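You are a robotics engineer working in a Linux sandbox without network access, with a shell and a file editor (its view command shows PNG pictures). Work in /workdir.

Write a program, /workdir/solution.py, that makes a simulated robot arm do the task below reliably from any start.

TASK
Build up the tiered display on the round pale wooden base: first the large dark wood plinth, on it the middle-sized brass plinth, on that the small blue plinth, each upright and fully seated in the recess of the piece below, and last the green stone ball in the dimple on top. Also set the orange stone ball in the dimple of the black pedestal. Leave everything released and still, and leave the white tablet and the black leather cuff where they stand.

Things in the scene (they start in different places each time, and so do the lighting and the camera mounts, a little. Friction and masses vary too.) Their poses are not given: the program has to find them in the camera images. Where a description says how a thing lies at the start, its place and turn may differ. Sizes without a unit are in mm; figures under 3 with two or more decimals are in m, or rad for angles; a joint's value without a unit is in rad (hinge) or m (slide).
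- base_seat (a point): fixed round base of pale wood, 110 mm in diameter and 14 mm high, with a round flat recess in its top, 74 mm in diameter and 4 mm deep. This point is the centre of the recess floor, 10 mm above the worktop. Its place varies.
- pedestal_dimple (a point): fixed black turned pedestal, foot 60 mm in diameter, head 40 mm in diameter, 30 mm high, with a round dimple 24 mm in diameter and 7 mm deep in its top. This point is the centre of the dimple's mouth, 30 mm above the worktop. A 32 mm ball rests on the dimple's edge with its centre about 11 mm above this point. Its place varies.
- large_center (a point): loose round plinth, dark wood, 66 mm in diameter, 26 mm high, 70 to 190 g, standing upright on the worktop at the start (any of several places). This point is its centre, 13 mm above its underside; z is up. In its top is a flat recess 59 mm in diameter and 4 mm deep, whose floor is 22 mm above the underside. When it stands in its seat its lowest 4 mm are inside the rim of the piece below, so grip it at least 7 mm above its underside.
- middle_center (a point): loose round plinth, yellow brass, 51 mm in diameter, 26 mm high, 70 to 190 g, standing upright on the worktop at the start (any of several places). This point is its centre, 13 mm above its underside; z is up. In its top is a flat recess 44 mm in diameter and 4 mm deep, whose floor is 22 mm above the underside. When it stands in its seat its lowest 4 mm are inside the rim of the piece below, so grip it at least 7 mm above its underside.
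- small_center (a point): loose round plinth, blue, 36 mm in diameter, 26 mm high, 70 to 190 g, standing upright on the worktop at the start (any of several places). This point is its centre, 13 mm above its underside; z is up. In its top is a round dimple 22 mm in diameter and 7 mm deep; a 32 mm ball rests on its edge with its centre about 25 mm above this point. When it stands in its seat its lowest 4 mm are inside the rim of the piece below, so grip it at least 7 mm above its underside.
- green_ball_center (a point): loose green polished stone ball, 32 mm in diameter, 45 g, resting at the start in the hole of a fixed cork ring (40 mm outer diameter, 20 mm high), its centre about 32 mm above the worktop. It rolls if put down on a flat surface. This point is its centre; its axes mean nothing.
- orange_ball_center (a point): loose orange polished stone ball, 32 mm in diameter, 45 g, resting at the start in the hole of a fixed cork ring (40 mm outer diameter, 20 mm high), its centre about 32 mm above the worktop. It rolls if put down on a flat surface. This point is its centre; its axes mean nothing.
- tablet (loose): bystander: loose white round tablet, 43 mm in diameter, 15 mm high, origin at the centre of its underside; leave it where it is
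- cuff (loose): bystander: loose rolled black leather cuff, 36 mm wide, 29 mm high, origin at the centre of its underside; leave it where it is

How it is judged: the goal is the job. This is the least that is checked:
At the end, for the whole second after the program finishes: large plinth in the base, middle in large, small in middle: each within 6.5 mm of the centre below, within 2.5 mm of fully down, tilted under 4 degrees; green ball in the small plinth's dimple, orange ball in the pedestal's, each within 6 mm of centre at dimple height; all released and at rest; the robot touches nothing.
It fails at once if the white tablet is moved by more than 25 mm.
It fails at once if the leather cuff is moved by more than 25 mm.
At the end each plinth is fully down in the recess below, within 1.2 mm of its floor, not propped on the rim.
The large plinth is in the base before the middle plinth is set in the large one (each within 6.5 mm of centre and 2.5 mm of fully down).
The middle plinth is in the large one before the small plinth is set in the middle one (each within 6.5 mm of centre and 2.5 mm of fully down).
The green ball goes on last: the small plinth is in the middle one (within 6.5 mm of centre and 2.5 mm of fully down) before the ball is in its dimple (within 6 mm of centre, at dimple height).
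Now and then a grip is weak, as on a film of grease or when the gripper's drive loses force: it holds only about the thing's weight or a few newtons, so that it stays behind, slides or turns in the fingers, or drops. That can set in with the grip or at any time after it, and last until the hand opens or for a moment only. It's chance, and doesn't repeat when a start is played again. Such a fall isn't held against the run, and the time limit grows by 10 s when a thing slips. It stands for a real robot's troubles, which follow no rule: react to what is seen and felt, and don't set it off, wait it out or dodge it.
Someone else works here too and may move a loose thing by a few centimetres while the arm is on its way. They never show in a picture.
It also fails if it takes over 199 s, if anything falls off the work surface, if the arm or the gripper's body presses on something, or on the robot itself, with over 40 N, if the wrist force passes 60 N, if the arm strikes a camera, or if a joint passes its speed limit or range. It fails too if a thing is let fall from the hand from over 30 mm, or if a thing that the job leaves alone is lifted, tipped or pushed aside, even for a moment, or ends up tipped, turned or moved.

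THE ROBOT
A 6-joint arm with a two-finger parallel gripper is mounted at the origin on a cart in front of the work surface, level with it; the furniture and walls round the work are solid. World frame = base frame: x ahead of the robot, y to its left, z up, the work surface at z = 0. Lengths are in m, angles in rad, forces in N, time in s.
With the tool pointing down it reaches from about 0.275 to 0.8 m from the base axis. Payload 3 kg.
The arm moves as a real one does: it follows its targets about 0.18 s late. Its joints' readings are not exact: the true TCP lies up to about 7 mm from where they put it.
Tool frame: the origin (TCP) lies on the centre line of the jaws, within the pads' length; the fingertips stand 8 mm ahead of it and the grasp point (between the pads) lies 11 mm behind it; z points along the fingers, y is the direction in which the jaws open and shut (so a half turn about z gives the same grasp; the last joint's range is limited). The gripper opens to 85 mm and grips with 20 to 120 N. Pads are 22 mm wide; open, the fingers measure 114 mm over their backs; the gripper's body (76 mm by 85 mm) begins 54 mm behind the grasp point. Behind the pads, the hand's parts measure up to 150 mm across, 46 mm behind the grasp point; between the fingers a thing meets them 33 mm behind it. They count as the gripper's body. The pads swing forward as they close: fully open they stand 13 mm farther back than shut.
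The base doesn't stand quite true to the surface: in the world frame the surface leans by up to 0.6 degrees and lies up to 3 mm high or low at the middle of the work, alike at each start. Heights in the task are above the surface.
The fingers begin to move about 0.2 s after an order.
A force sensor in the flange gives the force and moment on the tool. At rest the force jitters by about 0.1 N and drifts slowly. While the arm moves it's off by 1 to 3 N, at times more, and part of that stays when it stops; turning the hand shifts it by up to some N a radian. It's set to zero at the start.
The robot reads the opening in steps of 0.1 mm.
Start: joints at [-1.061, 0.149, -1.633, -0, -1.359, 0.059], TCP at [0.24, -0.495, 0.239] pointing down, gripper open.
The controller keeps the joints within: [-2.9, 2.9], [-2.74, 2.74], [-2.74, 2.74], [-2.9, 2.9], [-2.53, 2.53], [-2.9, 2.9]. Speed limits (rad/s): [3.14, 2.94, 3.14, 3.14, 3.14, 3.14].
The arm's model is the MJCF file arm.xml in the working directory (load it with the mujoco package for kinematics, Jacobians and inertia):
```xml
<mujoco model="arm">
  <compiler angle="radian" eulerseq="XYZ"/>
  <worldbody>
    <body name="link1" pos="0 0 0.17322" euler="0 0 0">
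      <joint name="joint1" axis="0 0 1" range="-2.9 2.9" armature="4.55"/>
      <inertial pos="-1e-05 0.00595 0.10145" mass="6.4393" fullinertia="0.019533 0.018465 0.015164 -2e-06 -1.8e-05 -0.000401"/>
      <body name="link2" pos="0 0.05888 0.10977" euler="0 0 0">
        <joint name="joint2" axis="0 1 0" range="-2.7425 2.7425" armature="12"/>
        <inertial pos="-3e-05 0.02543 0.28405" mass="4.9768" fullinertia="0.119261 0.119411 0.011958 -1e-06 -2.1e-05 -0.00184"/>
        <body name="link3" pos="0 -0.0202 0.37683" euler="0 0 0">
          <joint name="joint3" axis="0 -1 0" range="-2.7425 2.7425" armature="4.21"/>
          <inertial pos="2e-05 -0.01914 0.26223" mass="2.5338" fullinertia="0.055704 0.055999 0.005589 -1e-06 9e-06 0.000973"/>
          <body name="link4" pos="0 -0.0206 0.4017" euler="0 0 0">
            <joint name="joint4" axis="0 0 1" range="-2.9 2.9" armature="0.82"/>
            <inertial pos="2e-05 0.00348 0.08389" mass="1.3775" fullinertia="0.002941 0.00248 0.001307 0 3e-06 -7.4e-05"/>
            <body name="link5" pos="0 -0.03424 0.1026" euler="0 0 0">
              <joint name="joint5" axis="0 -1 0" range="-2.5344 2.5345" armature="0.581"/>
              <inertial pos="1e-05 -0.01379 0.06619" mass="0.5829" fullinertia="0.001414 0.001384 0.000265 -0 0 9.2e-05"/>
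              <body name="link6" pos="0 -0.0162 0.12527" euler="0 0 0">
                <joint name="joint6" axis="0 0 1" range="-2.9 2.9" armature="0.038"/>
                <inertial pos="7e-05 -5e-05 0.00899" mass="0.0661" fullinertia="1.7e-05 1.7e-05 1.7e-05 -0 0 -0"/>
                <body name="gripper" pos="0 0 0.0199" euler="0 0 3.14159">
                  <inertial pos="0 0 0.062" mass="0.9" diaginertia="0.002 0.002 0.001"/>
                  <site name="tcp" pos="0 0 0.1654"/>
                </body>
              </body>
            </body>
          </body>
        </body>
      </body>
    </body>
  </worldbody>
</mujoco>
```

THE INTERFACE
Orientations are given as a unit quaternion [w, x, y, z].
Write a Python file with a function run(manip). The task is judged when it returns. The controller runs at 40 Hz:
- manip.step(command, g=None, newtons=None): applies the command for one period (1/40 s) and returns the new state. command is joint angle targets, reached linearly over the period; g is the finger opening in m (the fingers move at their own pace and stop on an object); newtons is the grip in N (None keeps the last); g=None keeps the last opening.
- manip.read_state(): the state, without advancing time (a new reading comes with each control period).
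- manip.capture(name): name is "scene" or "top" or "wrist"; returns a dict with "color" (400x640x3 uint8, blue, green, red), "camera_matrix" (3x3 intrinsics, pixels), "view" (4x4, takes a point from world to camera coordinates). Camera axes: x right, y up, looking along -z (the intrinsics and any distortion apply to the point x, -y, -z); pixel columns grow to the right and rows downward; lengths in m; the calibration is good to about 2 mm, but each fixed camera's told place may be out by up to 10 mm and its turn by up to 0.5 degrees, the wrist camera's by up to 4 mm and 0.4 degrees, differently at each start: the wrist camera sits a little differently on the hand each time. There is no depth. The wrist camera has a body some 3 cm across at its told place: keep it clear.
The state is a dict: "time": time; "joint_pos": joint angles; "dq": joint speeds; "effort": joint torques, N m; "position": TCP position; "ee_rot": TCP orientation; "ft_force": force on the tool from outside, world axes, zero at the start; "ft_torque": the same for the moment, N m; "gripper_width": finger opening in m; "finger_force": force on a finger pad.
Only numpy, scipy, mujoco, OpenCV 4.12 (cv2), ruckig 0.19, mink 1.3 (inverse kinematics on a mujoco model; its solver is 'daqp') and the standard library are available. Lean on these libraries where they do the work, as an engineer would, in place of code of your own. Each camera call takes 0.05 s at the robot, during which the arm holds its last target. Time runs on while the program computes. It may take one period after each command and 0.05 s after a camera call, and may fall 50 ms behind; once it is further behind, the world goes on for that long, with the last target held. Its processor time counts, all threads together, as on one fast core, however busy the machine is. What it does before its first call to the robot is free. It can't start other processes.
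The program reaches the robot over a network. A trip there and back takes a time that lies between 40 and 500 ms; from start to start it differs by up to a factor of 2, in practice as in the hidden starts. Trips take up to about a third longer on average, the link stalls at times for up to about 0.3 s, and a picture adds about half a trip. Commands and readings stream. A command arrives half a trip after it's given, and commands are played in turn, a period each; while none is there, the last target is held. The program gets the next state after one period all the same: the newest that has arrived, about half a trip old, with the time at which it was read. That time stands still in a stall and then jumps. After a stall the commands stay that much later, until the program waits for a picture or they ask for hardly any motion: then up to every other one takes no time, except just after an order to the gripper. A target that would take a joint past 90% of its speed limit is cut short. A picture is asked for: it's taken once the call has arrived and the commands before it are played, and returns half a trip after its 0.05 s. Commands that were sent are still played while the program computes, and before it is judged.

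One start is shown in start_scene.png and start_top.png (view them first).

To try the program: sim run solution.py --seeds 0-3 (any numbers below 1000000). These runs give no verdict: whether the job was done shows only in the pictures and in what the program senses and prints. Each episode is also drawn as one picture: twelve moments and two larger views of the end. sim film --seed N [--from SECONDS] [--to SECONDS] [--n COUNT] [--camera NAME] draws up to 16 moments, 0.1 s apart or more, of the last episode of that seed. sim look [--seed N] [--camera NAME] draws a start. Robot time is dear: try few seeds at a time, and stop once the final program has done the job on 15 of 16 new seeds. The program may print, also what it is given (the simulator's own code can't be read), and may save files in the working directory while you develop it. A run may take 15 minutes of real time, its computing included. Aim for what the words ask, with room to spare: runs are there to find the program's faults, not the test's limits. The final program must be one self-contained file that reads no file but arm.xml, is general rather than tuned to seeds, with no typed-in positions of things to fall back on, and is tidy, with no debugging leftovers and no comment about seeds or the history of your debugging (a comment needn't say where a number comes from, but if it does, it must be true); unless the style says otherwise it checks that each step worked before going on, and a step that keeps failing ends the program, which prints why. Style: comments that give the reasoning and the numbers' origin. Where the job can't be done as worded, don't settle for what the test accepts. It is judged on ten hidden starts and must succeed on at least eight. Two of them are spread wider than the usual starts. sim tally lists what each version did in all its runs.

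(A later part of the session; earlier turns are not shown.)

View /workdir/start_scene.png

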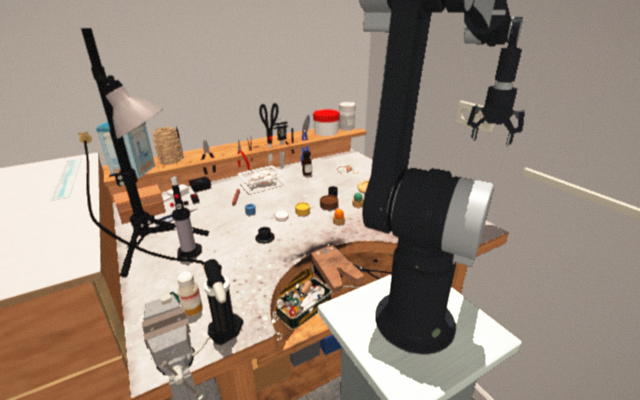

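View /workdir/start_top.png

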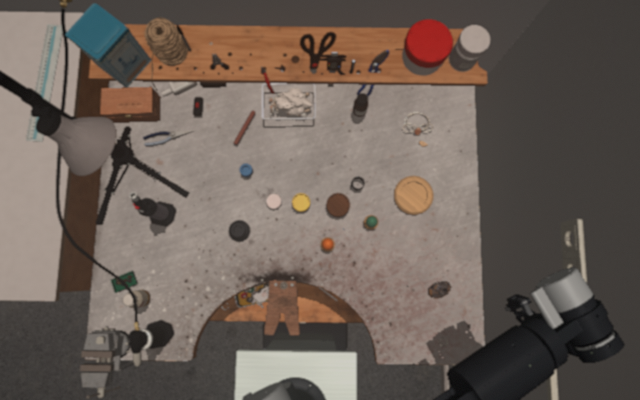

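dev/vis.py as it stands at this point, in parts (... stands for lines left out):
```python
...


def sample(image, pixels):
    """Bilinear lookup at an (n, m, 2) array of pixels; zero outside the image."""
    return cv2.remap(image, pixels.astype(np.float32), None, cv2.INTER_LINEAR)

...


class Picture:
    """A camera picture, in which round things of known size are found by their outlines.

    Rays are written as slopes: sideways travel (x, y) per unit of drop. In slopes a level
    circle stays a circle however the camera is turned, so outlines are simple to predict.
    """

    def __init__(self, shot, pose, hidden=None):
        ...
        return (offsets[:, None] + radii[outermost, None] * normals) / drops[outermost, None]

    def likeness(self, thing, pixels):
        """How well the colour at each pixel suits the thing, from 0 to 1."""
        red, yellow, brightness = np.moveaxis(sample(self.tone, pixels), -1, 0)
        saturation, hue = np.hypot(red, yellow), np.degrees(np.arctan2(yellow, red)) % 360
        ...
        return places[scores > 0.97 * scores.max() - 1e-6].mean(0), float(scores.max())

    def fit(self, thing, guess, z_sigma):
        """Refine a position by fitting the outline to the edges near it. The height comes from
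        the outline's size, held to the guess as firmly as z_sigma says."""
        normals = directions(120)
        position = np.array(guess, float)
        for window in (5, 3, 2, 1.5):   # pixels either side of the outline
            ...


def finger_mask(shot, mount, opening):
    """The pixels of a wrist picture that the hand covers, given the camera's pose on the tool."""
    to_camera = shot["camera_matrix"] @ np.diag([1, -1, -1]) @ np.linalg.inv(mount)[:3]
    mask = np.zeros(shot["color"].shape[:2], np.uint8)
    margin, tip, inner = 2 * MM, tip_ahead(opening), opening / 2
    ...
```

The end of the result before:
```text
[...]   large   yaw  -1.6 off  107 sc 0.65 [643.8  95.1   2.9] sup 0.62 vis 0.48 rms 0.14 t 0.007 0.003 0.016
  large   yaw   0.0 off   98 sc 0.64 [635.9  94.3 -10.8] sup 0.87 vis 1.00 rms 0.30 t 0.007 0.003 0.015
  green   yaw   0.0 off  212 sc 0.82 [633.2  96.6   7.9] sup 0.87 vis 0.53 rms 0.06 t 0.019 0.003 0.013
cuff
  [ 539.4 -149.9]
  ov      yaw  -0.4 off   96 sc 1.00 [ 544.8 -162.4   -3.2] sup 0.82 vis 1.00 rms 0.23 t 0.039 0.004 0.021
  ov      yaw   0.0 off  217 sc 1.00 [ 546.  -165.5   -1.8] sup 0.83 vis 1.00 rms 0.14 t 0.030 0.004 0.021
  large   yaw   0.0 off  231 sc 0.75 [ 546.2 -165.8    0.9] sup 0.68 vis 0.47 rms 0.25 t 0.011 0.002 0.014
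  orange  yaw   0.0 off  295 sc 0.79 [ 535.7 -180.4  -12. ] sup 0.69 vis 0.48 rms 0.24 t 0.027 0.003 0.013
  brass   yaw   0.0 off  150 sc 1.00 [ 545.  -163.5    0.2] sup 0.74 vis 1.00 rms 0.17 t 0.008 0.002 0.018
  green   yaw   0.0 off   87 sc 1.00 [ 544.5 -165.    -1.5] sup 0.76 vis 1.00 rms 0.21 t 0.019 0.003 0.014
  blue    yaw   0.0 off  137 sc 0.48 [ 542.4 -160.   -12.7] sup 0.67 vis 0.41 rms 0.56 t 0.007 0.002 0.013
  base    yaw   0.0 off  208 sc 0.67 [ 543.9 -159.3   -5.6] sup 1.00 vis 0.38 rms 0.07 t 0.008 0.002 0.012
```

```bash
cd /workdir; cat > solution.py <<'E'
"""Build the tiered display and set the orange ball on its pedestal.

The top camera tells roughly where things are. Every position that matters is then measured from
close above with the wrist camera, so that the arm's own error of up to 7 mm, which is the same
for the look as for the grasp, drops out. The wrist camera's place on the hand is calibrated first.
Pieces are set down by feel, and each is looked at afterwards; one that slipped, was moved or sits
badly is found again and fetched anew. Lengths are in m, with MM for figures in millimetres.
"""
from dataclasses import dataclass, field

import cv2
import mink
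import mujoco
import numpy as np
from ruckig import InputParameter, Ruckig, Trajectory
from scipy.interpolate import CubicSpline
from scipy.ndimage import gaussian_filter1d
from scipy.optimize import least_squares
from scipy.spatial.transform import Rotation

MM = 1e-3
PERIOD = 1 / 40
UP = np.array([0.0, 0.0, 1.0])

# The clear middle of the bench, as low and high (x, y) corner, read off the top camera's picture.
# Tools and fixtures, some of them tall, stand beyond its far and left sides.
CLEAR_AREA = np.array([[0.33, -0.47], [0.76, 0.33]])
REACH = (0.28, 0.79)            # with the tool pointing down

# The gripper, from its description; lengths along the tool axis count forward from the TCP.
FULL_OPENING = 85 * MM
TIP_AHEAD = 8 * MM              # with the fingers shut
PAD_SWING = 13 * MM
PAD_HALF_WIDTH = 11 * MM
FINGER_THICKNESS = 14.5 * MM    # (114 over the backs - 85 opening) / 2
HAND_HALF_SPAN = 75 * MM
# Over ten times the heaviest piece's weight, yet a piece that jams slides in the fingers
# before the wrist's limit of 60 N is reached.
GRIP_NEWTONS = 25
JAW_GAP = 7 * MM                # between each pad and the piece on the way down and up
TOUCH_NEWTONS = 3.5             # above the force sensor's error of up to 3 N in motion

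# With the TCP this far above a plinth, the wrist camera sees all of it between the open fingers.
LOOK_HEIGHT = 65 * MM
# A piece can slide 15 mm in the fingers before it drops out, so carry it with more room than that.
CARRY_GAP = 20 * MM
ATTEMPTS = 5                    # per piece


class Failure(Exception):
    """The job can't go on."""


class Setback(Exception):
    """This try at moving a piece went wrong; another may work."""


def tip_ahead(opening):
    """How far the fingertips stand ahead of the TCP. The pads ride on an arc, 13 mm back when
    fully open; the power approximates that arc."""
    return TIP_AHEAD - PAD_SWING * (opening / FULL_OPENING) ** 2.4


# ------------------------------------------------------------------------------------ things

@dataclass(frozen=True, eq=False)
class Thing:
    """A round thing. Its position is that of the centre of its underside when upright."""
    name: str
    circles: np.ndarray         # (radius, height) of level circles whose hull gives its outline
    hue: tuple                  # range in degrees, None for grey; colours as defined in Picture
    min_saturation: float
    brightness: tuple
    seat: float = 0.0           # height at which it carries the underside of the next piece
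    ball: bool = False

    @property
    def radius(self):
        return self.circles[:, 0].max()

    @property
    def height(self):
        return self.circles[:, 1].max()

    @property
    def start_height(self):
        """A ball starts in its ring with its centre 32 mm up; the rest stand on the worktop."""
        return 16 * MM if self.ball else 0.0

    @property
    def grip_height(self):
        """Of the fingertips above the underside. On a plinth the pads then cover the centre of
        mass and stay 6 mm above the rim below. On a ball they reach 6.5 mm past the equator,
        about half way to the ring or dimple it rests in."""
        return 9.5 * MM if self.ball else 10 * MM


def turned(*circles):
    return np.array(circles) * MM


_latitudes = np.radians(np.arange(-90, 91, 6))
SPHERE = 16 * MM * np.c_[np.cos(_latitudes), 1 + np.sin(_latitudes)]

# Sizes are the task's. Bevels, the pedestal's foot and the colour ranges were read off pictures
# in various lighting, the ranges then widened. Of the tablet only the top stands out.
BASE = Thing("wooden base", turned((55, 0), (55, 9), (50, 14)), (42, 108), 0.12, (-1.1, 0.7), seat=10 * MM)
LARGE = Thing("large plinth", turned((33, 0), (33, 26)), (8, 60), 0.07, (-2.3, -0.45), seat=22 * MM)
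MIDDLE = Thing("middle plinth", turned((25.5, 0), (25.5, 26)), (48, 112), 0.18, (-1.4, 0.7), seat=22 * MM)
SMALL = Thing("small plinth", turned((18, 0), (18, 26)), (183, 245), 0.12, (-1.8, 0.5), seat=21.6 * MM)
GREEN = Thing("green ball", SPHERE, (125, 185), 0.14, (-1.8, 0.4), ball=True)
ORANGE = Thing("orange ball", SPHERE, (25, 70), 0.38, (-1.3, 0.5), ball=True)
PEDESTAL = Thing("pedestal", turned((30, 0), (30, 5), (20, 30)), None, 0, (-4, -0.6), seat=24.6 * MM)
TABLET = Thing("tablet", turned((20.5, 15)), None, 0, (-0.9, 1.0))
CUFF = Thing("cuff", turned((18, 0), (18, 29)), None, 0, (-4, -0.45))
RING_RADIUS, RING_HEIGHT = 20 * MM, 20 * MM

# The easiest to tell come first, since each one found rules out its place for the rest.
WORKPIECES = (BASE, SMALL, GREEN, ORANGE, MIDDLE, LARGE, PEDESTAL)
BYSTANDERS = (CUFF, TABLET)
# Each piece with what it goes on, in order of work.
SUPPORTS = {LARGE: BASE, MIDDLE: LARGE, SMALL: MIDDLE, ORANGE: PEDESTAL, GREEN: SMALL}


# ------------------------------------------------------------------------------------ vision

def ramp(value, low, high):
    return np.clip((value - low) / (high - low), 0, 1)


def directions(count):
    angles = np.arange(count) * 2 * np.pi / count
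    return np.c_[np.cos(angles), np.sin(angles)]


def square(centre, half_side):
    return np.array([centre[:2] - half_side, centre[:2] + half_side])


def distance(a, b):
    """Between two points, seen from above."""
    return np.linalg.norm(a[..., :2] - b[..., :2], axis=-1)


def sample(image, pixels):
    """Bilinear lookup at an (n, m, 2) array of pixels; zero outside the image."""
    return cv2.remap(image, pixels.astype(np.float32), None, cv2.INTER_LINEAR)


@dataclass
class Sighting:
    position: np.ndarray
    support: float = 0.0        # share of the visible outline that lies on an edge in the picture
    visible: float = 0.0        # share of the outline that isn't hidden
    lean: np.ndarray = field(default_factory=lambda: np.zeros(3))   # rotation vector, about the centre

    @property
    def tilt(self):
        return np.degrees(np.linalg.norm(self.lean))

    @property
    def good(self):
        return self.support > 0.6 and self.visible > 0.35


class Picture:
    """A camera picture, in which round things of known size are found by their outlines.

    Rays are written as slopes: sideways travel (x, y) per unit of drop. In slopes a level
    circle stays a circle however the camera is turned, so outlines are simple to predict.
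    """

    def __init__(self, shot, pose, hidden=None):
        self.eye = pose[:3, 3]
        self.homography = shot["camera_matrix"] @ np.diag([1, -1, -1]) @ pose[:3, :3].T @ np.diag([1, 1, -1])
        self.pixel = 1 / shot["camera_matrix"][0, 0]    # one pixel, as a slope
        self.visible = np.zeros(shot["color"].shape[:2], np.float32)
        self.visible[1:-1, 1:-1] = 1 if hidden is None else ~hidden[1:-1, 1:-1]

        # Colours are taken relative to the worktop, which cancels the light's colour and the
        # exposure. The offset of 8 grey levels keeps noise in black areas from passing for hue.
        colour = shot["color"].astype(np.float32) + 8
        grid = np.stack(np.meshgrid(*np.linspace(*CLEAR_AREA, 60).T), -1)
        pixels = self.to_pixels((grid - self.eye[:2]) / self.eye[2])
        worktop = sample(colour, pixels)[sample(self.visible, pixels) > 0.99]
        self.colour = colour / np.median(worktop if len(worktop) > 50 else colour[self.visible > 0], axis=0)
        # Tone is log(red/green), log(green/blue) and mean log brightness. The first two hardly
        # change in shadow; hue and saturation are their angle and length.
        self.tone = cv2.transform(cv2.log(self.colour), np.array([[0, -1, 1], [-1, 1, 0], [1 / 3] * 3]))

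    def to_pixels(self, slopes):
        return cv2.perspectiveTransform(slopes.astype(np.float32), self.homography)

    def to_slopes(self, points):
        return (points[..., :2] - self.eye[:2]) / (self.eye[2] - points[..., 2:])

    def likeness(self, thing, pixels):
        """How well the colour at each pixel suits the thing, from 0 to 1."""
        red, yellow, brightness = np.moveaxis(sample(self.tone, pixels), -1, 0)
        saturation, hue = np.hypot(red, yellow), np.degrees(np.arctan2(yellow, red)) % 360
        low, high = thing.brightness
        like = ramp(brightness, low - 0.2, low) * ramp(brightness, high + 0.2, high)
        if thing.hue is None:
            return like * ramp(saturation, 0.28, 0.18)
        low, high = thing.hue
        return (like * ramp(hue, low - 10, low) * ramp(hue, high + 10, high)
                * ramp(saturation, 0.6 * thing.min_saturation, thing.min_saturation))

    def score(self, thing, places, z, slack):
        """For each place, the share of the upright thing's outline that has its colour just
        inside and a change of colour just outside."""
        normals = directions(20)
        radii, drops = thing.circles[:, 0], self.eye[2] - z - thing.circles[:, 1]
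        offsets = places - self.eye[:2]
        outermost = np.argmax(((offsets @ normals.T)[..., None] + radii) / drops, axis=-1)
        outline = (offsets[:, None] + radii[outermost, None] * normals) / drops[outermost, None]

        margin = max(slack / (self.eye[2] - z), 1.2 * self.pixel) * normals
        inner, outer = self.to_pixels(outline - margin), self.to_pixels(outline + margin)
        seen = sample(self.visible, inner) * sample(self.visible, outer)
        step = sample(self.tone, outer) - sample(self.tone, inner)
        if thing is TABLET:
            change = np.clip(-step[..., 2] / 0.08, -1, 1)
        elif thing.hue is None:
            change = np.clip(step[..., 2] / 0.4, -1, 1)
        else:   # a change of hue counts for more than one of brightness, which shadows make too
            change = np.minimum(np.linalg.norm(step * np.float32([1, 1, 0.3]), axis=-1) / 0.18, 1)
        score = (self.likeness(thing, inner) * change * seen).sum(1) / np.maximum(seen.sum(1), 0.6 * len(normals))
        if thing is not CUFF:   # all others are solid, which tells a ball from its empty ring
            core = self.to_pixels(0.4 * outline + 0.6 * outline.mean(1, keepdims=True))
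            seen = sample(self.visible, core)
            score *= (self.likeness(thing, core) * seen).sum(1) / np.maximum(seen.sum(1), 1)
        return score

    def search(self, thing, area, z, taken=()):
        """The best position for the thing within the area, at height z, and its score.
        taken lists (position, radius) of other things that it can't overlap."""
        pitch = 3 * MM
        grid = np.stack(np.meshgrid(*[np.arange(low, high, pitch) for low, high in area.T]), -1)
        # A first sieve on the colour of a few points spares scoring the bare worktop.
        probes = 0.8 * thing.radius * directions(4)
        drop = self.eye[2] - z - thing.circles[:, 1].mean()
        pixels = [self.to_pixels((grid + probe - self.eye[:2]) / drop) for probe in probes]
        likely = sum(self.likeness(thing, p) * sample(self.visible, p) for p in pixels) > 1.5
        if thing is TABLET:     # as grey as the worktop, so sieve on being brighter than round it
            around = [self.to_pixels((grid + 1.6 * probe - self.eye[:2]) / drop) for probe in probes]
            likely &= sum(sample(self.tone, p)[..., 2] > sample(self.tone, q)[..., 2] + 0.04
                          for p, q in zip(pixels, around)) >= 2
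        for position, radius in taken:
            likely &= distance(grid, position) > radius + thing.radius - 8 * MM
        places = grid[likely][:30000]   # cv2.remap takes fewer than 2^15 rows
        if not len(places):
            return np.r_[area.mean(0), z], 0.0
        best = places[np.argmax(self.score(thing, places, z, pitch))]
        places = best + np.stack(np.meshgrid(*[np.linspace(-4, 4, 9) * MM] * 2), -1).reshape(-1, 2)
        scores = self.score(thing, places, z, 2 * MM)
        return np.r_[places[scores >= scores.max() - 0.03].mean(0), z], float(scores.max())

    def edges_near(self, thing, outline, normals, window):
        """The edge within `window` pixels of each outline point, along its normal.
        Returns the edge points, which of them were found, and which were in view."""
        steps = np.arange(-window - 1, window + 1.01, 0.25)
        pixels = self.to_pixels(outline[:, None] + normals[:, None] * steps[:, None] * self.pixel)
        profile = sample(self.colour, pixels)
        rise = profile[:, 6:] - profile[:, :-6]     # over 1.5 pixels, about the width of an edge
        grey = rise.mean(-1, keepdims=True)
        if thing.hue is None:
            strength = np.maximum(grey[..., 0] * (-1 if thing is TABLET else 1), 0)
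        else:   # again favour a change of hue, to keep off the edges of shadows
            strength = np.sqrt(grey[..., 0] ** 2 + 16 * ((rise - grey) ** 2).sum(-1))
        # Take the strongest peak, but of two clear ones the nearer, and place it with a parabola.
        centres, middle = steps[4:-4], strength[:, 1:-1]
        peaks = middle * (middle >= strength[:, :-2]) * (middle > strength[:, 2:])
        peaks = np.minimum(peaks, 0.25) * np.exp(-0.5 * (centres / window) ** 2)
        rows, best = np.arange(len(normals)), peaks.argmax(1)
        before, peak, after = (strength[rows, best + k] for k in range(3))
        shift = centres[best] + 0.25 * np.clip((before - after) / (2 * (before - 2 * peak + after) - 1e-9), -1, 1)
        seen = sample(self.visible, pixels).min(1) > 0.99
        return outline + normals * shift[:, None] * self.pixel, seen & (peaks.max(1) > 0.04), seen

    def fit(self, thing, guess, z_sigma, lean=None):
        """Refine a position by fitting the outline to the edges near it. The height comes from
        the outline's size, held to the guess as firmly as z_sigma says. If a first guess of the
        lean is given, that is fitted as well; otherwise the thing is taken as upright."""
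        normals = directions(120)
        centre = thing.height / 2 * UP
        body = np.concatenate([np.c_[r * directions(60), np.full(60, z)] for r, z in thing.circles]) - centre
        # The unknowns are the position and, scaled to a like size, the lean.
        lever = thing.radius
        pose = np.r_[guess, [] if lean is None else lean[:2] * lever]

        def lean_of(p):
            return np.r_[p[3:] / lever, 0] if len(p) > 3 else np.zeros(3)

        def project(points, p):
            return self.to_slopes(p[:3] + centre + points @ Rotation.from_rotvec(lean_of(p)).as_matrix().T)

        for window in (5, 3, 2, 1.5) if lean is None else (8, 5, 4, 3, 2, 1.5):
            rim = body[np.argmax(project(body, pose) @ normals.T, axis=0)]
            edges, found, seen = self.edges_near(thing, project(rim, pose), normals, window)
            if found.sum() < 20:
                return Sighting(np.array(guess))

            def misfit(p):
                return ((edges - project(rim, p)) * normals).sum(1)[found] / self.pixel

            # Neighbouring edge points share their errors, so the prior is given the weight of ten.
            pose = least_squares(
                lambda p: np.r_[misfit(p), np.full(10, 0.4 * (p[2] - guess[2]) / z_sigma)], pose,
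                loss="cauchy", f_scale=0.25 * window, x_scale=MM, xtol=1e-5, ftol=1e-3, max_nfev=8).x
        return Sighting(pose[:3], (np.abs(misfit(pose)) < 0.9).sum() / seen.sum(), seen.mean(), lean_of(pose))

    def measure(self, thing, guess, z_sigma):
        """Fit a thing as upright, unless it is a plinth that is clearly fitted better leaning."""
        upright = self.fit(thing, guess, z_sigma)
        if thing in (LARGE, MIDDLE, SMALL) and upright.support < 0.93:
            leaning = self.fit(thing, guess, max(z_sigma, 5 * MM), np.zeros(3))
            if leaning.tilt > 3 and leaning.support > upright.support + 0.08:
                return leaning
        return upright


def hand_mask(shot, mount, opening):
    """The pixels of a wrist picture that the hand covers, given the camera's pose on the tool.
    The hand is drawn as three tapered blocks a side, sized to cover it in wrist pictures."""
    to_camera = shot["camera_matrix"] @ np.diag([1, -1, -1]) @ np.linalg.inv(mount)[:3]
    mask = np.zeros(shot["color"].shape[:2], np.uint8)
    margin, tip, inner = 2 * MM, tip_ahead(opening), opening / 2

    def face(half_width, y_from, y_to, z):
        return [(x, y, z, 1) for x in (-half_width - margin, half_width + margin)
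                for y in (y_from - margin, y_to + margin)]

    pad = (face(PAD_HALF_WIDTH, inner, inner + 9 * MM, tip + margin)
           + face(PAD_HALF_WIDTH, inner, inner + FINGER_THICKNESS + 4 * MM, tip - 38 * MM))
    links = face(19 * MM, inner, inner + 34 * MM, tip - 36 * MM) + face(19 * MM, 8 * MM, HAND_HALF_SPAN, -62 * MM)
    body = face(30 * MM, 0, 42 * MM, -60 * MM) + face(38 * MM, 0, 42 * MM, -90 * MM)
    for part in (pad, links, body):
        for side in (1, -1):
            points = (np.array(part) * [1, side, 1, 1]) @ to_camera.T
            cv2.fillConvexPoly(mask, cv2.convexHull(np.int32(np.round(points[:, :2] / points[:, 2:]))), 1)
    return mask > 0


# --------------------------------------------------------------------------------------- arm

def tool_rotation(yaw):
    """Pointing down, with the tool's x axis, on whose side the camera sits, at the given yaw."""
    return Rotation.from_euler("z", yaw).as_matrix() @ np.diag([1.0, -1.0, -1.0])


class Arm:
    """Cartesian moves with the tool pointing down, the gripper and the cameras.
    A pose is (x, y, z, yaw) of the TCP."""

    def __init__(self, manip):
        self.configuration = mink.Configuration(mujoco.MjModel.from_xml_path("arm.xml"))
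        self.task = mink.FrameTask("tcp", "site", position_cost=1.0, orientation_cost=1.0)
        self.manip = manip
        self.state = manip.read_state()
        self.configuration.update(self.state["joint_pos"])
        tool = np.eye(4)
        tool[:3, :3] = Rotation.from_quat(self.state["ee_rot"], scalar_first=True).as_matrix()
        tool[:3, 3] = self.state["position"]
        self.pose = np.r_[tool[:3, 3], np.arctan2(tool[1, 0], tool[0, 0])]
        self.home = self.pose.copy()
        self.told_mount = np.linalg.inv(manip.capture("wrist")["view"] @ tool)
        self.mount = self.told_mount.copy()     # corrected by the calibration
        self.order = {}                         # for the gripper, sent with the next command
        self.held_width = None                  # while a piece is held

    @property
    def opening(self):
        return self.state["gripper_width"]

    def command(self, pose):
        self.pose = np.array(pose, float)
        self.task.set_target(mink.SE3.from_rotation_and_translation(
            mink.SO3.from_matrix(tool_rotation(pose[3])), self.pose[:3]))
        for _ in range(2):      # poses are close together, so two Newton steps are plenty
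            velocity = mink.solve_ik(self.configuration, [self.task], 1.0, "daqp", damping=1e-6)
            self.configuration.integrate_inplace(velocity, 1.0)
        self.state = self.manip.step(self.configuration.q.copy(), **self.order)
        self.order = {}

    def wait(self, seconds, until=lambda: False):
        for _ in range(round(seconds / PERIOD)):
            self.command(self.pose)
            if until():
                break

    def settle(self):
        """Wait until the readings show that the arm has caught up and stopped."""
        self.wait(1.5, lambda: np.linalg.norm(self.state["position"] - self.pose[:3]) < 1.0 * MM
                  and np.abs(self.state["dq"]).max() < 0.015)

    def lost_piece(self):
        """The jaws close further once the piece is out of them."""
        return self.held_width is not None and self.opening < self.held_width - 3 * MM

    def follow(self, poses, speed):
        """Move smoothly through the poses. If the held piece is lost, brake and raise Setback."""
        poses = np.vstack([self.pose, poses])
        # Yaw counts as travel too, scaled so that the wrist turns at no more than 1.8 rad/s.
        lengths = np.linalg.norm(np.diff(poses, axis=0) * [1, 1, 1, speed / 1.8], axis=1)
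        keep = np.r_[True, lengths > 1e-5]
        if keep.sum() < 2:
            return
        along = np.r_[0, np.cumsum(lengths)][keep]
        path = CubicSpline(along, poses[keep])
        request, timing = InputParameter(1), Trajectory(1)
        request.target_position = [along[-1]]
        request.max_velocity, request.max_acceleration, request.max_jerk = [speed], [3 * speed], [20 * speed]
        Ruckig(1).calculate(request, timing)
        clock, rate = 0.0, 1.0
        while clock < timing.duration and rate > 0:
            if self.lost_piece():
                rate -= PERIOD / 0.3
            clock = min(clock + max(rate, 0) * PERIOD, timing.duration)
            self.command(path(timing.at_time(clock)[0][0]))
        if self.lost_piece():
            raise Setback("it slipped out of the fingers")

    def move(self, position, yaw=None, speed=0.3):
        self.follow([np.r_[position, self.pose[3] if yaw is None else yaw]], speed)

    def move_to_height(self, z, speed=0.15):
        self.move(np.r_[self.pose[:2], z], speed=speed)

    def feel_down(self, z_slow, z_end, creep=3.5 * MM):
        """Go straight down to z_end, slowing to a creep by z_slow, and stop at a touch.
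        Returns the TCP's height at the touch, or None.

        The arm presses with some 10 N for each millimetre commanded past a contact, and the
        command runs about 0.3 s ahead of the readings. Hence the creep, and a pause whenever
        the readings fall further behind than that, as they do when the link is slow."""
        forces = [self.state["ft_force"][2]]
        speed, waited = 0.0, 0.0
        while waited < 0.6:
            z = self.pose[2]
            speed = min(speed + 0.15 * PERIOD, creep + 1.8 * max(z - z_slow, 0), 35 * MM)
            if z <= z_end:
                waited += PERIOD
                if self.state["position"][2] < z_end + 0.7 * MM:
                    break
            elif self.state["position"][2] - z < 1 * MM + 0.45 * speed:
                z = max(z - speed * PERIOD, z_end)
            self.command(np.r_[self.pose[:2], z, self.pose[3]])
            forces.append(self.state["ft_force"][2])
            if forces[-1] - np.median(forces[-60:]) > TOUCH_NEWTONS:
                z = self.state["position"][2]
                self.command(np.r_[self.pose[:2], z, self.pose[3]])
                return z
            if self.lost_piece():
                raise Setback("it slipped out of the fingers")
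        return None

    def set_jaws(self, opening):
        """Start the fingers moving, without waiting for them."""
        self.held_width = None
        self.order = {"g": min(opening, FULL_OPENING), "newtons": GRIP_NEWTONS}

    def open_jaws(self, opening):
        self.set_jaws(opening)
        self.wait(2.0, lambda: abs(self.opening - min(opening, FULL_OPENING)) < 1.5 * MM)

    def grip(self, width):
        """Close on a piece of the given width, and check that it is what stopped the fingers."""
        self.set_jaws(width - 12 * MM)
        self.wait(2.0, lambda: self.opening < width + 3 * MM)
        self.wait(0.35)
        if abs(self.opening - width) > 3 * MM:
            raise Setback(f"the fingers stopped at {self.opening / MM:.0f} mm, not {width / MM:.0f}")
        self.held_width = self.opening

    def wrist_picture(self):
        self.settle()
        shot = self.manip.capture("wrist")
        tool = np.linalg.inv(self.told_mount @ shot["view"])
        picture = Picture(shot, tool @ self.mount, hand_mask(shot, self.mount, self.opening))
        picture.tcp = tool[:3, 3]
        return picture

    def top_picture(self):
        shot = self.manip.capture("top")
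        return Picture(shot, np.linalg.inv(shot["view"]))


# --------------------------------------------------------------------------------------- job

class Job:
    def __init__(self, manip):
        self.arm = Arm(manip)
        self.places = {}        # where each thing was last seen
        self.rings = []         # the cork rings' positions
        self.seated = []        # the pieces known to be in their places
        self.worktop = 0.0      # its height where the base stands

    def say(self, text):
        print(f"{self.arm.state['time']:6.1f} s  {text}")

    # ---- keeping clear of things

    def obstacles(self, *ignored):
        """Rows of (x, y, height of top, radius)."""
        rows = [(*p[:2], p[2] + thing.height, thing.radius + (2 * MM if thing in BYSTANDERS else 0))
                for thing, p in self.places.items() if thing not in ignored]
        return np.array(rows + [(*p[:2], self.worktop + RING_HEIGHT, RING_RADIUS) for p in self.rings])

    def best_yaw(self, piece, position):
        """The yaw that leaves the open hand most room round a piece at this position, and that room."""
        azimuth = np.arctan2(position[1], position[0])
        yaws = azimuth + np.linspace(-1.9, 1.9, 77)     # every jaw direction, well inside joint 6's range
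        forward, across = np.c_[np.cos(yaws), np.sin(yaws)], np.c_[-np.sin(yaws), np.cos(yaws)]
        obstacles = self.obstacles(piece)
        offsets = obstacles[:, :2] - position[:2]
        tips = position[2] + piece.grip_height
        back = piece.radius + JAW_GAP + FINGER_THICKNESS
        room = np.full(len(yaws), 25 * MM)              # more than this is no better
        # The hand widens upward: (height above the tips, half width, half span) of pads, links, knuckles.
        for rise, half_width, half_span in ((0, PAD_HALF_WIDTH, back), (22 * MM, 19 * MM, back + 8 * MM),
                                            (38 * MM, 19 * MM, min(back + 22 * MM, HAND_HALF_SPAN))):
            near = obstacles[:, 2] > tips + rise - 2 * MM
            gaps = np.hypot(np.maximum(np.abs(forward @ offsets[near].T) - half_width, 0),
                            np.maximum(np.abs(across @ offsets[near].T) - half_span, 0)) - obstacles[near, 3]
            room = np.minimum(room, gaps.min(1, initial=1))
        # Also keep knuckles and camera (85 mm out) from the clutter, and don't turn for nothing.
        extremes = position[:2] + np.stack([HAND_HALF_SPAN * across, -HAND_HALF_SPAN * across, 85 * MM * forward])
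        overhang = np.maximum(extremes - CLEAR_AREA[1], 0).max((0, 2))
        best = np.argmax(room - 0.25 * overhang - 1.5 * MM * np.abs(yaws - self.arm.pose[3])
                         - 1.5 * MM * np.abs(yaws - azimuth))
        return yaws[best], room[best]

    def carry_path(self, piece, start, goal):
        """Positions of the piece from above start to above goal. What drops from the hand
        should land on bare worktop and from low down, so the path bends round other things,
        bystanders above all, and climbs only where it has to."""
        share = np.linspace(0, 1, 40)[:, None]
        line = start[:2] + share * (goal[:2] - start[:2])
        sideways = np.array([start[1] - goal[1], goal[0] - start[0]]) / max(distance(start, goal), 0.2)
        obstacles = self.obstacles(piece)
        bystanders = np.array([self.places[thing] for thing in BYSTANDERS])

        def gaps(path):
            return distance(path[:, None], obstacles) - obstacles[:, 3] - piece.radius

        def cost(path):
            length = distance(path[1:], path[:-1]).sum()
            over = ramp(gaps(path), 25 * MM, 0).max(1).mean()
            over += 3 * ramp(distance(path[:, None], bystanders) - piece.radius, 55 * MM, 25 * MM).max(1).mean()
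            outside = np.maximum(path - (CLEAR_AREA[1] - 0.06), 0) + np.maximum(CLEAR_AREA[0] + 0.04 - path, 0)
            beyond = np.maximum(np.linalg.norm(path, axis=1) - (REACH[1] - 0.04), 0)
            return length * (1 + 3 * over + 100 * (outside.sum(1) + beyond).mean())

        bends = np.linspace(-0.14, 0.14, 15)
        path = min((line + sideways * (a * np.sin(np.pi * share) + b * np.sin(2 * np.pi * share))
                    for a in bends for b in bends[4:-4]), key=cost)
        # Be above whatever comes within the fingers' sweep, and climb to it at 45 degrees.
        needed = obstacles[:, 2] + CARRY_GAP - np.maximum(gaps(path) - FINGER_THICKNESS - 20 * MM, 0)
        heights = np.maximum(needed.max(1), self.worktop + 35 * MM)     # never lower than the bystanders' tops
        return np.c_[path, gaussian_filter1d(heights, 1.5, mode="nearest")]

    def travel(self, position, yaw=None):
        """Move the empty hand, passing well above everything."""
        arm = self.arm
        reach = np.linalg.norm(position[:2])
        position = np.r_[position[:2] * np.clip(reach, *REACH) / reach, position[2]]
        safe = self.obstacles()[:, 2].max() + TIP_AHEAD + 15 * MM
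        if arm.pose[2] < safe:
            arm.move_to_height(safe + 5 * MM)
        arm.move(np.r_[position[:2], max(position[2], safe)], yaw)

    # ---- looking

    def taken(self, thing):
        return [(p, other.radius) for other, p in self.places.items() if other is not thing]

    def survey(self):
        """Find everything: the workpieces with the top camera, then all in three wrist pictures
        from high up, which are sharp enough for the bystanders."""
        for _ in range(3):
            picture = self.arm.top_picture()
            for thing in WORKPIECES:
                if thing not in self.places:
                    position, score = picture.search(thing, CLEAR_AREA, thing.start_height, self.taken(thing))
                    if score > 0.6:
                        self.places[thing] = position
        votes = {thing: [] for thing in BYSTANDERS}
        for picture in self.overviews():
            for thing in WORKPIECES + BYSTANDERS:
                known = thing in self.places
                area = square(self.places[thing], 60 * MM) if known else CLEAR_AREA
                position, score = picture.search(thing, area, thing.start_height, () if known else self.taken(thing))
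                if score > 0.4:
                    seen = picture.fit(thing, position, 2 * MM)
                    if thing in BYSTANDERS:
                        votes[thing].append((position, (score * seen.support) ** 2 * seen.visible))
                    elif score > 0.75 and seen.good:
                        self.places[thing] = seen.position
        for thing, cast in votes.items():
            if cast:    # a stain may fool one picture, but hardly as well and as often as the real thing
                backing = [sum(w for q, w in cast if distance(p, q) < 20 * MM) + own for p, own in cast]
                if max(backing) > 0.15:
                    self.places[thing] = cast[np.argmax(backing)][0]
            self.say(f"DBG {thing.name} {[(np.round(p[:2] / MM).tolist(), round(float(w), 2)) for p, w in cast]}")
        missing = [thing.name for thing in WORKPIECES + BYSTANDERS if thing not in self.places]
        if missing:
            raise Failure("can't find the " + " or the ".join(missing))
        self.rings = [self.places[GREEN].copy(), self.places[ORANGE].copy()]

    def overviews(self):
        """Three wrist pictures that between them cover the clear area, from right to left."""
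        for share in (0.27, 0.52, 0.77):
            y = CLEAR_AREA[0, 1] + share * np.ptp(CLEAR_AREA[:, 1])
            self.travel(np.array([CLEAR_AREA[:, 0].mean(), y, 0.27]), 0.0)
            yield self.arm.wrist_picture()

    def spot(self, picture, thing, area, z_sigma=10 * MM):
        """Look for a thing in the area: at its last known height, failing that at any height
        from the worktop to the top of the display. Returns a Sighting or None."""
        heights = [self.places[thing][2]]
        if thing in SUPPORTS:
            heights += list(self.worktop + np.arange(0, 5) * 16 * MM)
        found = []
        for z in heights:
            found.append(picture.search(thing, area, z))
            if found[0][1] > 0.85:
                break
        position, score = max(found, key=lambda pair: pair[1])
        if score < 0.5:
            self.say(f"DBG spot {thing.name} score {score:.2f}")
            return None
        seen = picture.measure(thing, position, z_sigma)
        self.say(f"DBG spot {thing.name} score {score:.2f} {np.round(seen.position / MM, 1)} sup {seen.support:.2f} vis {seen.visible:.2f} tilt {seen.tilt:.1f}")
        return seen if seen.good else None

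    def update_neighbours(self, picture, thing):
        """Refresh the places of what stands round a thing; someone may have moved it."""
        for other, position in self.places.items():
            if other is thing or other in self.seated or other is BASE or distance(position, picture.tcp) > 0.16:
                continue
            found, score = picture.search(other, square(position, 55 * MM), position[2], self.taken(other))
            if score > 0.75:
                seen = picture.fit(other, found, 1 * MM)
                if seen.good:
                    if distance(position, seen.position) > 10 * MM:
                        self.say(f"DBG neighbour {other.name} moved {np.round((seen.position - position) / MM)}")
                    self.places[other] = np.r_[seen.position[:2], position[2]]

    def look_from_above(self, thing, yaw=None):
        self.travel(self.places[thing] + (thing.height + LOOK_HEIGHT) * UP, yaw)
        return self.arm.wrist_picture()

    def hunt(self, piece):
        """Search the whole bench for a piece that isn't where it was, and note its place."""
        self.say(f"searching for the {piece.name}")
        whole = CLEAR_AREA + [[-0.2, -0.03], [0.04, 0.1]]
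        self.travel(np.r_[self.places[piece][:2], 0.25])
        seen = self.spot(self.arm.wrist_picture(), piece, whole)
        if seen:
            self.places[piece] = seen.position
            return
        self.travel(self.arm.home[:3], self.arm.home[3])    # out of the top camera's way
        self.arm.settle()
        position, score = self.arm.top_picture().search(piece, whole, self.worktop)
        if score < 0.4:
            raise Setback("it is nowhere to be seen")
        self.places[piece] = position

    def locate(self, piece):
        """Measure a piece from straight above, with the hand turned ready to grip it."""
        self.arm.open_jaws(FULL_OPENING)
        for _ in range(6):
            yaw, _ = self.best_yaw(piece, self.places[piece])
            picture = self.look_from_above(piece, yaw)
            seen = self.spot(picture, piece, square(self.places[piece], 90 * MM))
            if seen is None:
                self.hunt(piece)
                continue
            shift = np.linalg.norm(seen.position - self.places[piece])
            if shift > 15 * MM:
                self.say(f"DBG {piece.name} moved {np.round((seen.position - self.places[piece]) / MM)}")
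            self.places[piece] = seen.position
            self.update_neighbours(picture, piece)
            if shift < 15 * MM:
                return seen
        raise Setback("it can't be seen at rest")

    def calibrate(self):
        """Find the wrist camera's true place on the hand, and with it the base's position.

        As the hand turns about its own axis above the base, a sideways error in the camera's
        place makes the base seem to move in a circle, whose centre is where it really is. The
        error in height then shows by touching the floor of the recess with the fingertips."""
        arm = self.arm
        place = self.places[BASE]
        inward = -np.sign(place[1] - CLEAR_AREA[:, 1].mean())   # swing the camera away from the clutter
        yaws = np.arctan2(place[1], place[0]) + inward * np.array([2.3, 1.05, -0.2])
        rows, positions = [], []
        for yaw in yaws:
            picture = self.look_from_above(BASE, yaw)
            seen = self.spot(picture, BASE, square(place, 40 * MM))
            if seen:
                rows.append(np.c_[np.eye(2), -tool_rotation(yaw)[:2, :2]])
                positions.append(seen.position)
        if len(rows) < 2:
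            raise Failure("the wrist camera can't make out the wooden base")
        rows, positions = np.vstack(rows), np.array(positions)
        solution = np.linalg.lstsq(rows, positions[:, :2].ravel())[0]
        misfit = np.abs(rows @ solution - positions[:, :2].ravel()).max()
        if misfit > 1.5 * MM:
            raise Failure("the views of the wooden base disagree")
        base = np.r_[solution[:2], positions[:, 2].mean()]

        z_touch = base[2] + BASE.seat + TIP_AHEAD
        arm.set_jaws(0.0)
        arm.move(np.r_[base[:2], z_touch + 20 * MM], speed=0.1)
        arm.wait(2.0, lambda: arm.opening < 1 * MM)
        z = arm.feel_down(z_touch + 7 * MM, z_touch - 10 * MM)      # the camera may be 4 mm out, and more by scale
        if z is None:
            raise Failure("the fingertips didn't meet the wooden base where the camera saw it")
        arm.move_to_height(z + 25 * MM)
        arm.set_jaws(FULL_OPENING)
        arm.mount[:3, 3] += np.r_[solution[2:], z_touch - z]        # the tool's z points down
        self.places[BASE] = base + (z - z_touch) * UP
        self.worktop = self.places[BASE][2]
        self.say(f"wrist camera corrected by {np.round((arm.mount - arm.told_mount)[:3, 3] / MM, 1)} mm")
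        self.say(f"DBG misfit {misfit / MM:.2f} base {np.round(self.places[BASE] / MM, 1)}")

    # ---- moving a piece

    def seat_of(self, piece):
        """Where the piece belongs."""
        support = SUPPORTS[piece]
        return self.places[support] + support.seat * UP

    def in_seat(self, piece, seen):
        """A recess leaves 4 mm all round, so a plinth nearer its centre than that can't be on the
        rim; a ball this near the middle of a dimple is in it. The height rules out a lucky view."""
        seat = self.seat_of(piece)
        return distance(seen.position, seat) < 3 * MM and abs(seen.position[2] - seat[2]) < 6 * MM and seen.tilt < 3

    def pick(self, piece):
        """Grip a piece that has just been located. Returns its offset from the TCP."""
        arm = self.arm
        position = self.places[piece]
        yaw, room = self.best_yaw(piece, position)
        self.say(f"DBG pick yaw {yaw:.2f} room {room / MM:.0f}")
        if not REACH[0] <= np.linalg.norm(position[:2]) <= REACH[1]:
            raise Failure(f"the {piece.name} is out of reach")
        if room < 0:
            raise Setback("there is no room for the fingers round it")
        width = 2 * piece.radius
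        opening = min(width + 2 * JAW_GAP, FULL_OPENING)
        arm.set_jaws(opening)
        arm.move(np.r_[position[:2], arm.pose[2]], yaw)
        # A last look with the tips just above it, in case it has been moved in the meantime.
        arm.move_to_height(position[2] + piece.height + tip_ahead(opening) + (0 if piece.ball else 5 * MM))
        picture = arm.wrist_picture()
        found, score = picture.search(piece, square(position, 12 * MM), position[2])
        seen = picture.measure(piece, found, 0.5 * MM)
        self.say(f"DBG last look {score:.2f} {np.round((seen.position - position) / MM, 1)} sup {seen.support:.2f} vis {seen.visible:.2f}")
        if score < 0.4 or distance(seen.position, position) > 3 * MM:
            raise Setback("it has moved")
        z_grip = position[2] + piece.grip_height + tip_ahead(width)
        if arm.feel_down(z_grip, z_grip, creep=12 * MM) is not None:
            raise Setback("the fingers met something on the way down")
        arm.settle()
        arm.grip(width)
        self.say(f"DBG gripped {arm.opening / MM:.1f} force {arm.state['finger_force']:.1f}")
        return position - arm.state["position"]

    def check_hold(self, piece, offset):
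        """Look at the piece in the hand. Returns its Sighting, relative to the TCP."""
        picture = self.arm.wrist_picture()
        expected = picture.tcp + offset
        seen = picture.fit(piece, expected, 0.5 * MM)
        self.say(f"DBG hold {np.round((seen.position - expected) / MM, 1)} sup {seen.support:.2f} vis {seen.visible:.2f}")
        if seen.support < 0.75 or np.linalg.norm(seen.position - expected) > 1.5 * MM:
            # It has slid or turned. Try it at each depth down to the fingertips, leaning either way.
            jaw_axis = tool_rotation(self.arm.pose[3])[:, 1]
            leans = [None] if piece.ball else [angle * jaw_axis for angle in (0, -0.4, 0.4)]
            seen = max((picture.fit(piece, expected - slid * UP, 5 * MM, lean)
                        for slid in np.arange(0, 13, 6) * MM for lean in leans), key=lambda s: s.support)
            self.say(f"DBG slid {np.round((seen.position - expected) / MM, 1)} sup {seen.support:.2f} tilt {seen.tilt:.1f}")
        seen.position = seen.position - picture.tcp
        return seen

    def carry(self, piece, offset, goal):
        """Lift the piece and bring it above the goal."""
        arm = self.arm
        path = self.carry_path(piece, arm.pose[:3] + offset, goal) - np.r_[0, 0, offset[2]]
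        yaw, _ = self.best_yaw(piece, goal)
        arm.move_to_height(max(path[0, 2], arm.pose[2]), speed=0.1)
        path[0] = arm.pose[:3]
        # A dropped ball rolls on at the speed it was carried, so balls go slowly.
        arm.follow(np.c_[path, np.linspace(arm.pose[3], yaw, len(path))], 0.12 if piece.ball else 0.2)

    def set_down(self, piece, held, goal):
        """Lower the held piece onto the goal until it is felt to stand, and let go."""
        arm = self.arm
        arm.move(np.r_[goal[:2] - held.position[:2], arm.pose[2]], speed=0.05)
        # A leaning plinth touches early, with its low edge.
        z_touch = goal[2] - held.position[2]
        early = piece.radius * np.sin(np.radians(held.tilt))
        z = arm.feel_down(z_touch + early + 3 * MM, z_touch - 3.5 * MM)
        self.say(f"DBG touch {None if z is None else round((z - z_touch) / MM, 1)}")
        arm.wait(0.15)
        self.say(f"DBG force {np.round(arm.state['ft_force'], 1)}")
        self.places[piece] = goal.copy()
        arm.open_jaws(2 * piece.radius + 2 * JAW_GAP)

    def withdraw(self, piece):
        """Rise clear of a piece that is, or may be, between the fingers, and only then open wide."""
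        arm = self.arm
        arm.move_to_height(max(arm.pose[2] + piece.height + 10 * MM, self.obstacles()[:, 2].max() + 30 * MM))
        arm.set_jaws(FULL_OPENING)

    def transfer(self, piece):
        """Take a piece that has just been located to its seat."""
        arm = self.arm
        try:
            offset = self.pick(piece)
            self.carry(piece, offset, self.seat_of(piece))
            held = self.check_hold(piece, np.r_[0, 0, offset[2]])
            if not held.good:
                held = Sighting(np.r_[0, 0, offset[2]])
            self.set_down(piece, held, self.seat_of(piece))
        except Setback:
            if arm.held_width is not None:      # it fell near where the hand now is
                self.places[piece] = np.r_[arm.state["position"][:2], self.worktop]
            arm.open_jaws(2 * piece.radius + 2 * JAW_GAP)
            raise
        finally:
            self.withdraw(piece)

    def confirm(self, piece):
        """Look whether a piece sits in its seat, and if so note its exact place."""
        seat = self.seat_of(piece)
        self.places[piece] = seat
        self.arm.open_jaws(FULL_OPENING)
        picture = self.look_from_above(piece)
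        seen = self.spot(picture, piece, square(seat, 20 * MM), z_sigma=1 * MM)
        if seen is None:
            return False
        self.places[piece] = seen.position
        if not self.in_seat(piece, seen):
            return False
        self.places[piece] = np.r_[seen.position[:2], seat[2]]
        self.say(f"the {piece.name} is in place, {distance(seen.position, seat) / MM:.1f} mm off centre")
        return True

    def measure_pedestal(self):
        self.arm.open_jaws(FULL_OPENING)
        for _ in range(3):
            yaw, _ = self.best_yaw(ORANGE, self.seat_of(ORANGE))
            seen = self.spot(self.look_from_above(PEDESTAL, yaw), PEDESTAL, square(self.places[PEDESTAL], 40 * MM))
            if seen:
                self.places[PEDESTAL] = seen.position
                return
        raise Failure("the wrist camera can't make out the pedestal")

    def run(self):
        self.survey()
        self.calibrate()
        for piece in SUPPORTS:
            if piece is ORANGE:
                self.measure_pedestal()
            for _ in range(ATTEMPTS):
                try:
                    seen = self.locate(piece)
                    if not self.in_seat(piece, seen):
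                        self.transfer(piece)
                    if not self.confirm(piece):
                        raise Setback("it isn't seated")
                    self.seated.append(piece)
                    break
                except Setback as setback:
                    self.say(f"{piece.name}: {setback}")
            else:
                raise Failure(f"the {piece.name} isn't in place after {ATTEMPTS} tries")


def run(manip):
    cv2.setNumThreads(1)    # all threads' time is charged, and these jobs are too small to share out
    job = Job(manip)
    try:
        job.run()
        job.say("done")
    except Failure as failure:
        job.say(f"stopped: {failure}")
E
cat > dev/hook.py <<'E'


_run = run
def run(manip):
    import pickle, traceback, hashlib
    rec = dict(pics=[], log=[])
    class M:
        def read_state(s): return manip.read_state()
        def step(s, q, **k):
            st = manip.step(q, **k); rec['log'].append((q, k, st)); return st
        def capture(s, n):
            c = manip.capture(n); rec['pics'].append((n, c, rec['log'][-1][2] if rec['log'] else manip.read_state())); return c
    try: _run(M())
    except Exception: print(traceback.format_exc())
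    tag = hashlib.md5(rec['pics'][0][1]['view'].round(2).tobytes() + rec['pics'][0][1]['camera_matrix'].tobytes()).hexdigest()[:6]
    print('REC', tag); pickle.dump(rec, open(f'data/rec_{tag}.pkl', 'wb'))
E
cat > dev/go.sh <<'E'
cd /workdir; cat solution.py $2 dev/hook.py > dev/dbg.py; sim run dev/dbg.py --seeds $1
E
sh dev/go.sh 1
```

```text
seed 1: ran (110.22 s, 0.38 s of it while the program computed)
  peaks (forces smoothed over 0.04 s; joint_speed as a share of its limit): {'wrist_N': 16.68, 'joint_speed': 0.56}
  printed:
       6.9 s  DBG cuff [([544.0, -165.0], 0.67), ([546.0, -166.0], 0.64), ([547.0, -166.0], 0.69)]
       6.9 s  DBG tablet [([632.0, 92.0], 0.75), ([634.0, 92.0], 1.0), ([635.0, 93.0], 1.0)]
      10.3 s  DBG spot wooden base score 1.00 [ 413.4 -344.7   -3.5] sup 1.00 vis 0.67 tilt 0.0
      12.3 s  DBG spot wooden base score 1.00 [ 412.8 -339.7   -3.2] sup 1.00 vis 0.68 tilt 0.0
      14.2 s  DBG spot wooden base score 1.00 [ 417.4 -337.5   -3.5] sup 1.00 vis 0.69 tilt 0.0
      19.6 s  wrist camera corrected by [ 2.8  3.3 -0.3] mm
      19.6 s  DBG misfit 0.01 base [ 416.6 -341.8   -3.1]
      23.6 s  DBG spot large plinth score 1.00 [545.5  48.2  -4. ] sup 0.98 vis 1.00 tilt 0.0
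      23.6 s  DBG pick yaw -0.56 room 25
      25.4 s  DBG last look 0.83 [-0.4  0.1  0.2] sup 0.90 vis 0.50
      27.5 s  DBG gripped 65.0 force 26.7
      31.8 s  DBG hold [-0.3  0.3  0. ] sup 0.86 vis 0.35
      35.3 s  DBG touch -1.9
      35.5 s  DBG force [ 0.4  2.1 11.5]
      38.1 s  DBG spot large plinth score 1.00 [ 416.6 -341.9    5.2] sup 0.98 vis 1.00 tilt 0.0
      38.1 s  the large plinth is in place, 0.1 mm off centre
      40.4 s  DBG spot middle plinth score 1.00 [475.1 -49.   -5.5] sup 0.99 vis 1.00 tilt 0.0
      40.4 s  DBG pick yaw -0.55 room 25
      42.3 s  DBG last look 0.92 [-0.3  0.2  0.1] sup 0.81 vis 0.53
      44.4 s  DBG gripped 50.3 force 25.1
      48.0 s  DBG hold [-0.4  0.4 -0. ] sup 0.90 vis 0.35
      51.7 s  DBG touch None
      51.8 s  DBG force [0.7 1.9 5. ]
      54.5 s  DBG spot middle plinth score 0.77 [ 413.6 -338.8   32.3] sup 0.72 vis 1.00 tilt 19.2
      54.5 s  middle plinth: it isn't seated
      55.7 s  DBG spot middle plinth score 0.85 [ 417.3 -342.6   25.8] sup 0.94 vis 1.00 tilt 0.0
      56.8 s  DBG spot middle plinth score 0.82 [ 417.3 -342.7   26.4] sup 0.95 vis 1.00 tilt 0.0
      56.8 s  the middle plinth is in place, 1.0 mm off centre
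      58.6 s  DBG spot small plinth score 1.00 [ 409.6 -146.1   -7.7] sup 1.00 vis 1.00 tilt 0.0
      58.6 s  DBG pick yaw -0.64 room 25
      60.4 s  DBG last look 0.96 [-0.6  0.3  0.1] sup 0.87 vis 0.56
      62.6 s  DBG gripped 35.2 force 13.8
      65.4 s  DBG hold [-0.6  0.8  0. ] sup 1.00 vis 0.29
      69.1 s  DBG touch None
      69.2 s  DBG force [1.5 1.6 0.1]
      72.0 s  DBG spot small plinth score 1.00 [ 417.4 -343.1   46.5] sup 1.00 vis 1.00 tilt 0.0
      72.0 s  the small plinth is in place, 0.4 mm off centre
      75.2 s  DBG spot pedestal score 1.00 [499.9 162.3  -3.4] sup 0.98 vis 1.00 tilt 0.0
      77.3 s  DBG spot orange ball score 1.00 [705.7  70.5  13.7] sup 0.91 vis 1.00 tilt 0.0
      77.3 s  DBG pick yaw -0.85 room 25
      79.0 s  DBG last look 1.00 [-0.5  0.5 -0. ] sup 0.95 vis 0.66
      81.2 s  DBG gripped 30.1 force 24.6
      85.3 s  DBG hold [-0.2  0.2  0. ] sup 1.00 vis 0.26
      88.2 s  DBG touch 0.5
      88.4 s  DBG force [-2.1  0.6  9.7]
      91.1 s  DBG spot orange ball score 1.00 [499.8 162.5  21.2] sup 1.00 vis 1.00 tilt 0.0
      91.1 s  the orange ball is in place, 0.2 mm off centre
      93.3 s  DBG spot green ball score 1.00 [535.9 -96.4  11.3] sup 1.00 vis 1.00 tilt 0.0
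      93.3 s  DBG pick yaw -0.78 room 25
      95.1 s  DBG last look 1.00 [-0.4  0.1  0.3] sup 0.96 vis 0.67
      97.3 s  DBG gripped 30.3 force 24.9
     101.8 s  DBG hold [-0.5  0.6  0. ] sup 1.00 vis 0.26
     105.5 s  DBG touch -2.3
     105.7 s  DBG force [1.  2.4 8.3]
     108.5 s  DBG spot green ball score 1.00 [ 417.6 -344.    71.7] sup 1.00 vis 1.00 tilt 0.0
     108.5 s  the green ball is in place, 1.0 mm off centre
     108.5 s  done
    REC affae1
seed 1 drawn, picture: /workdir/pics/film_3_1.png
1 run
```

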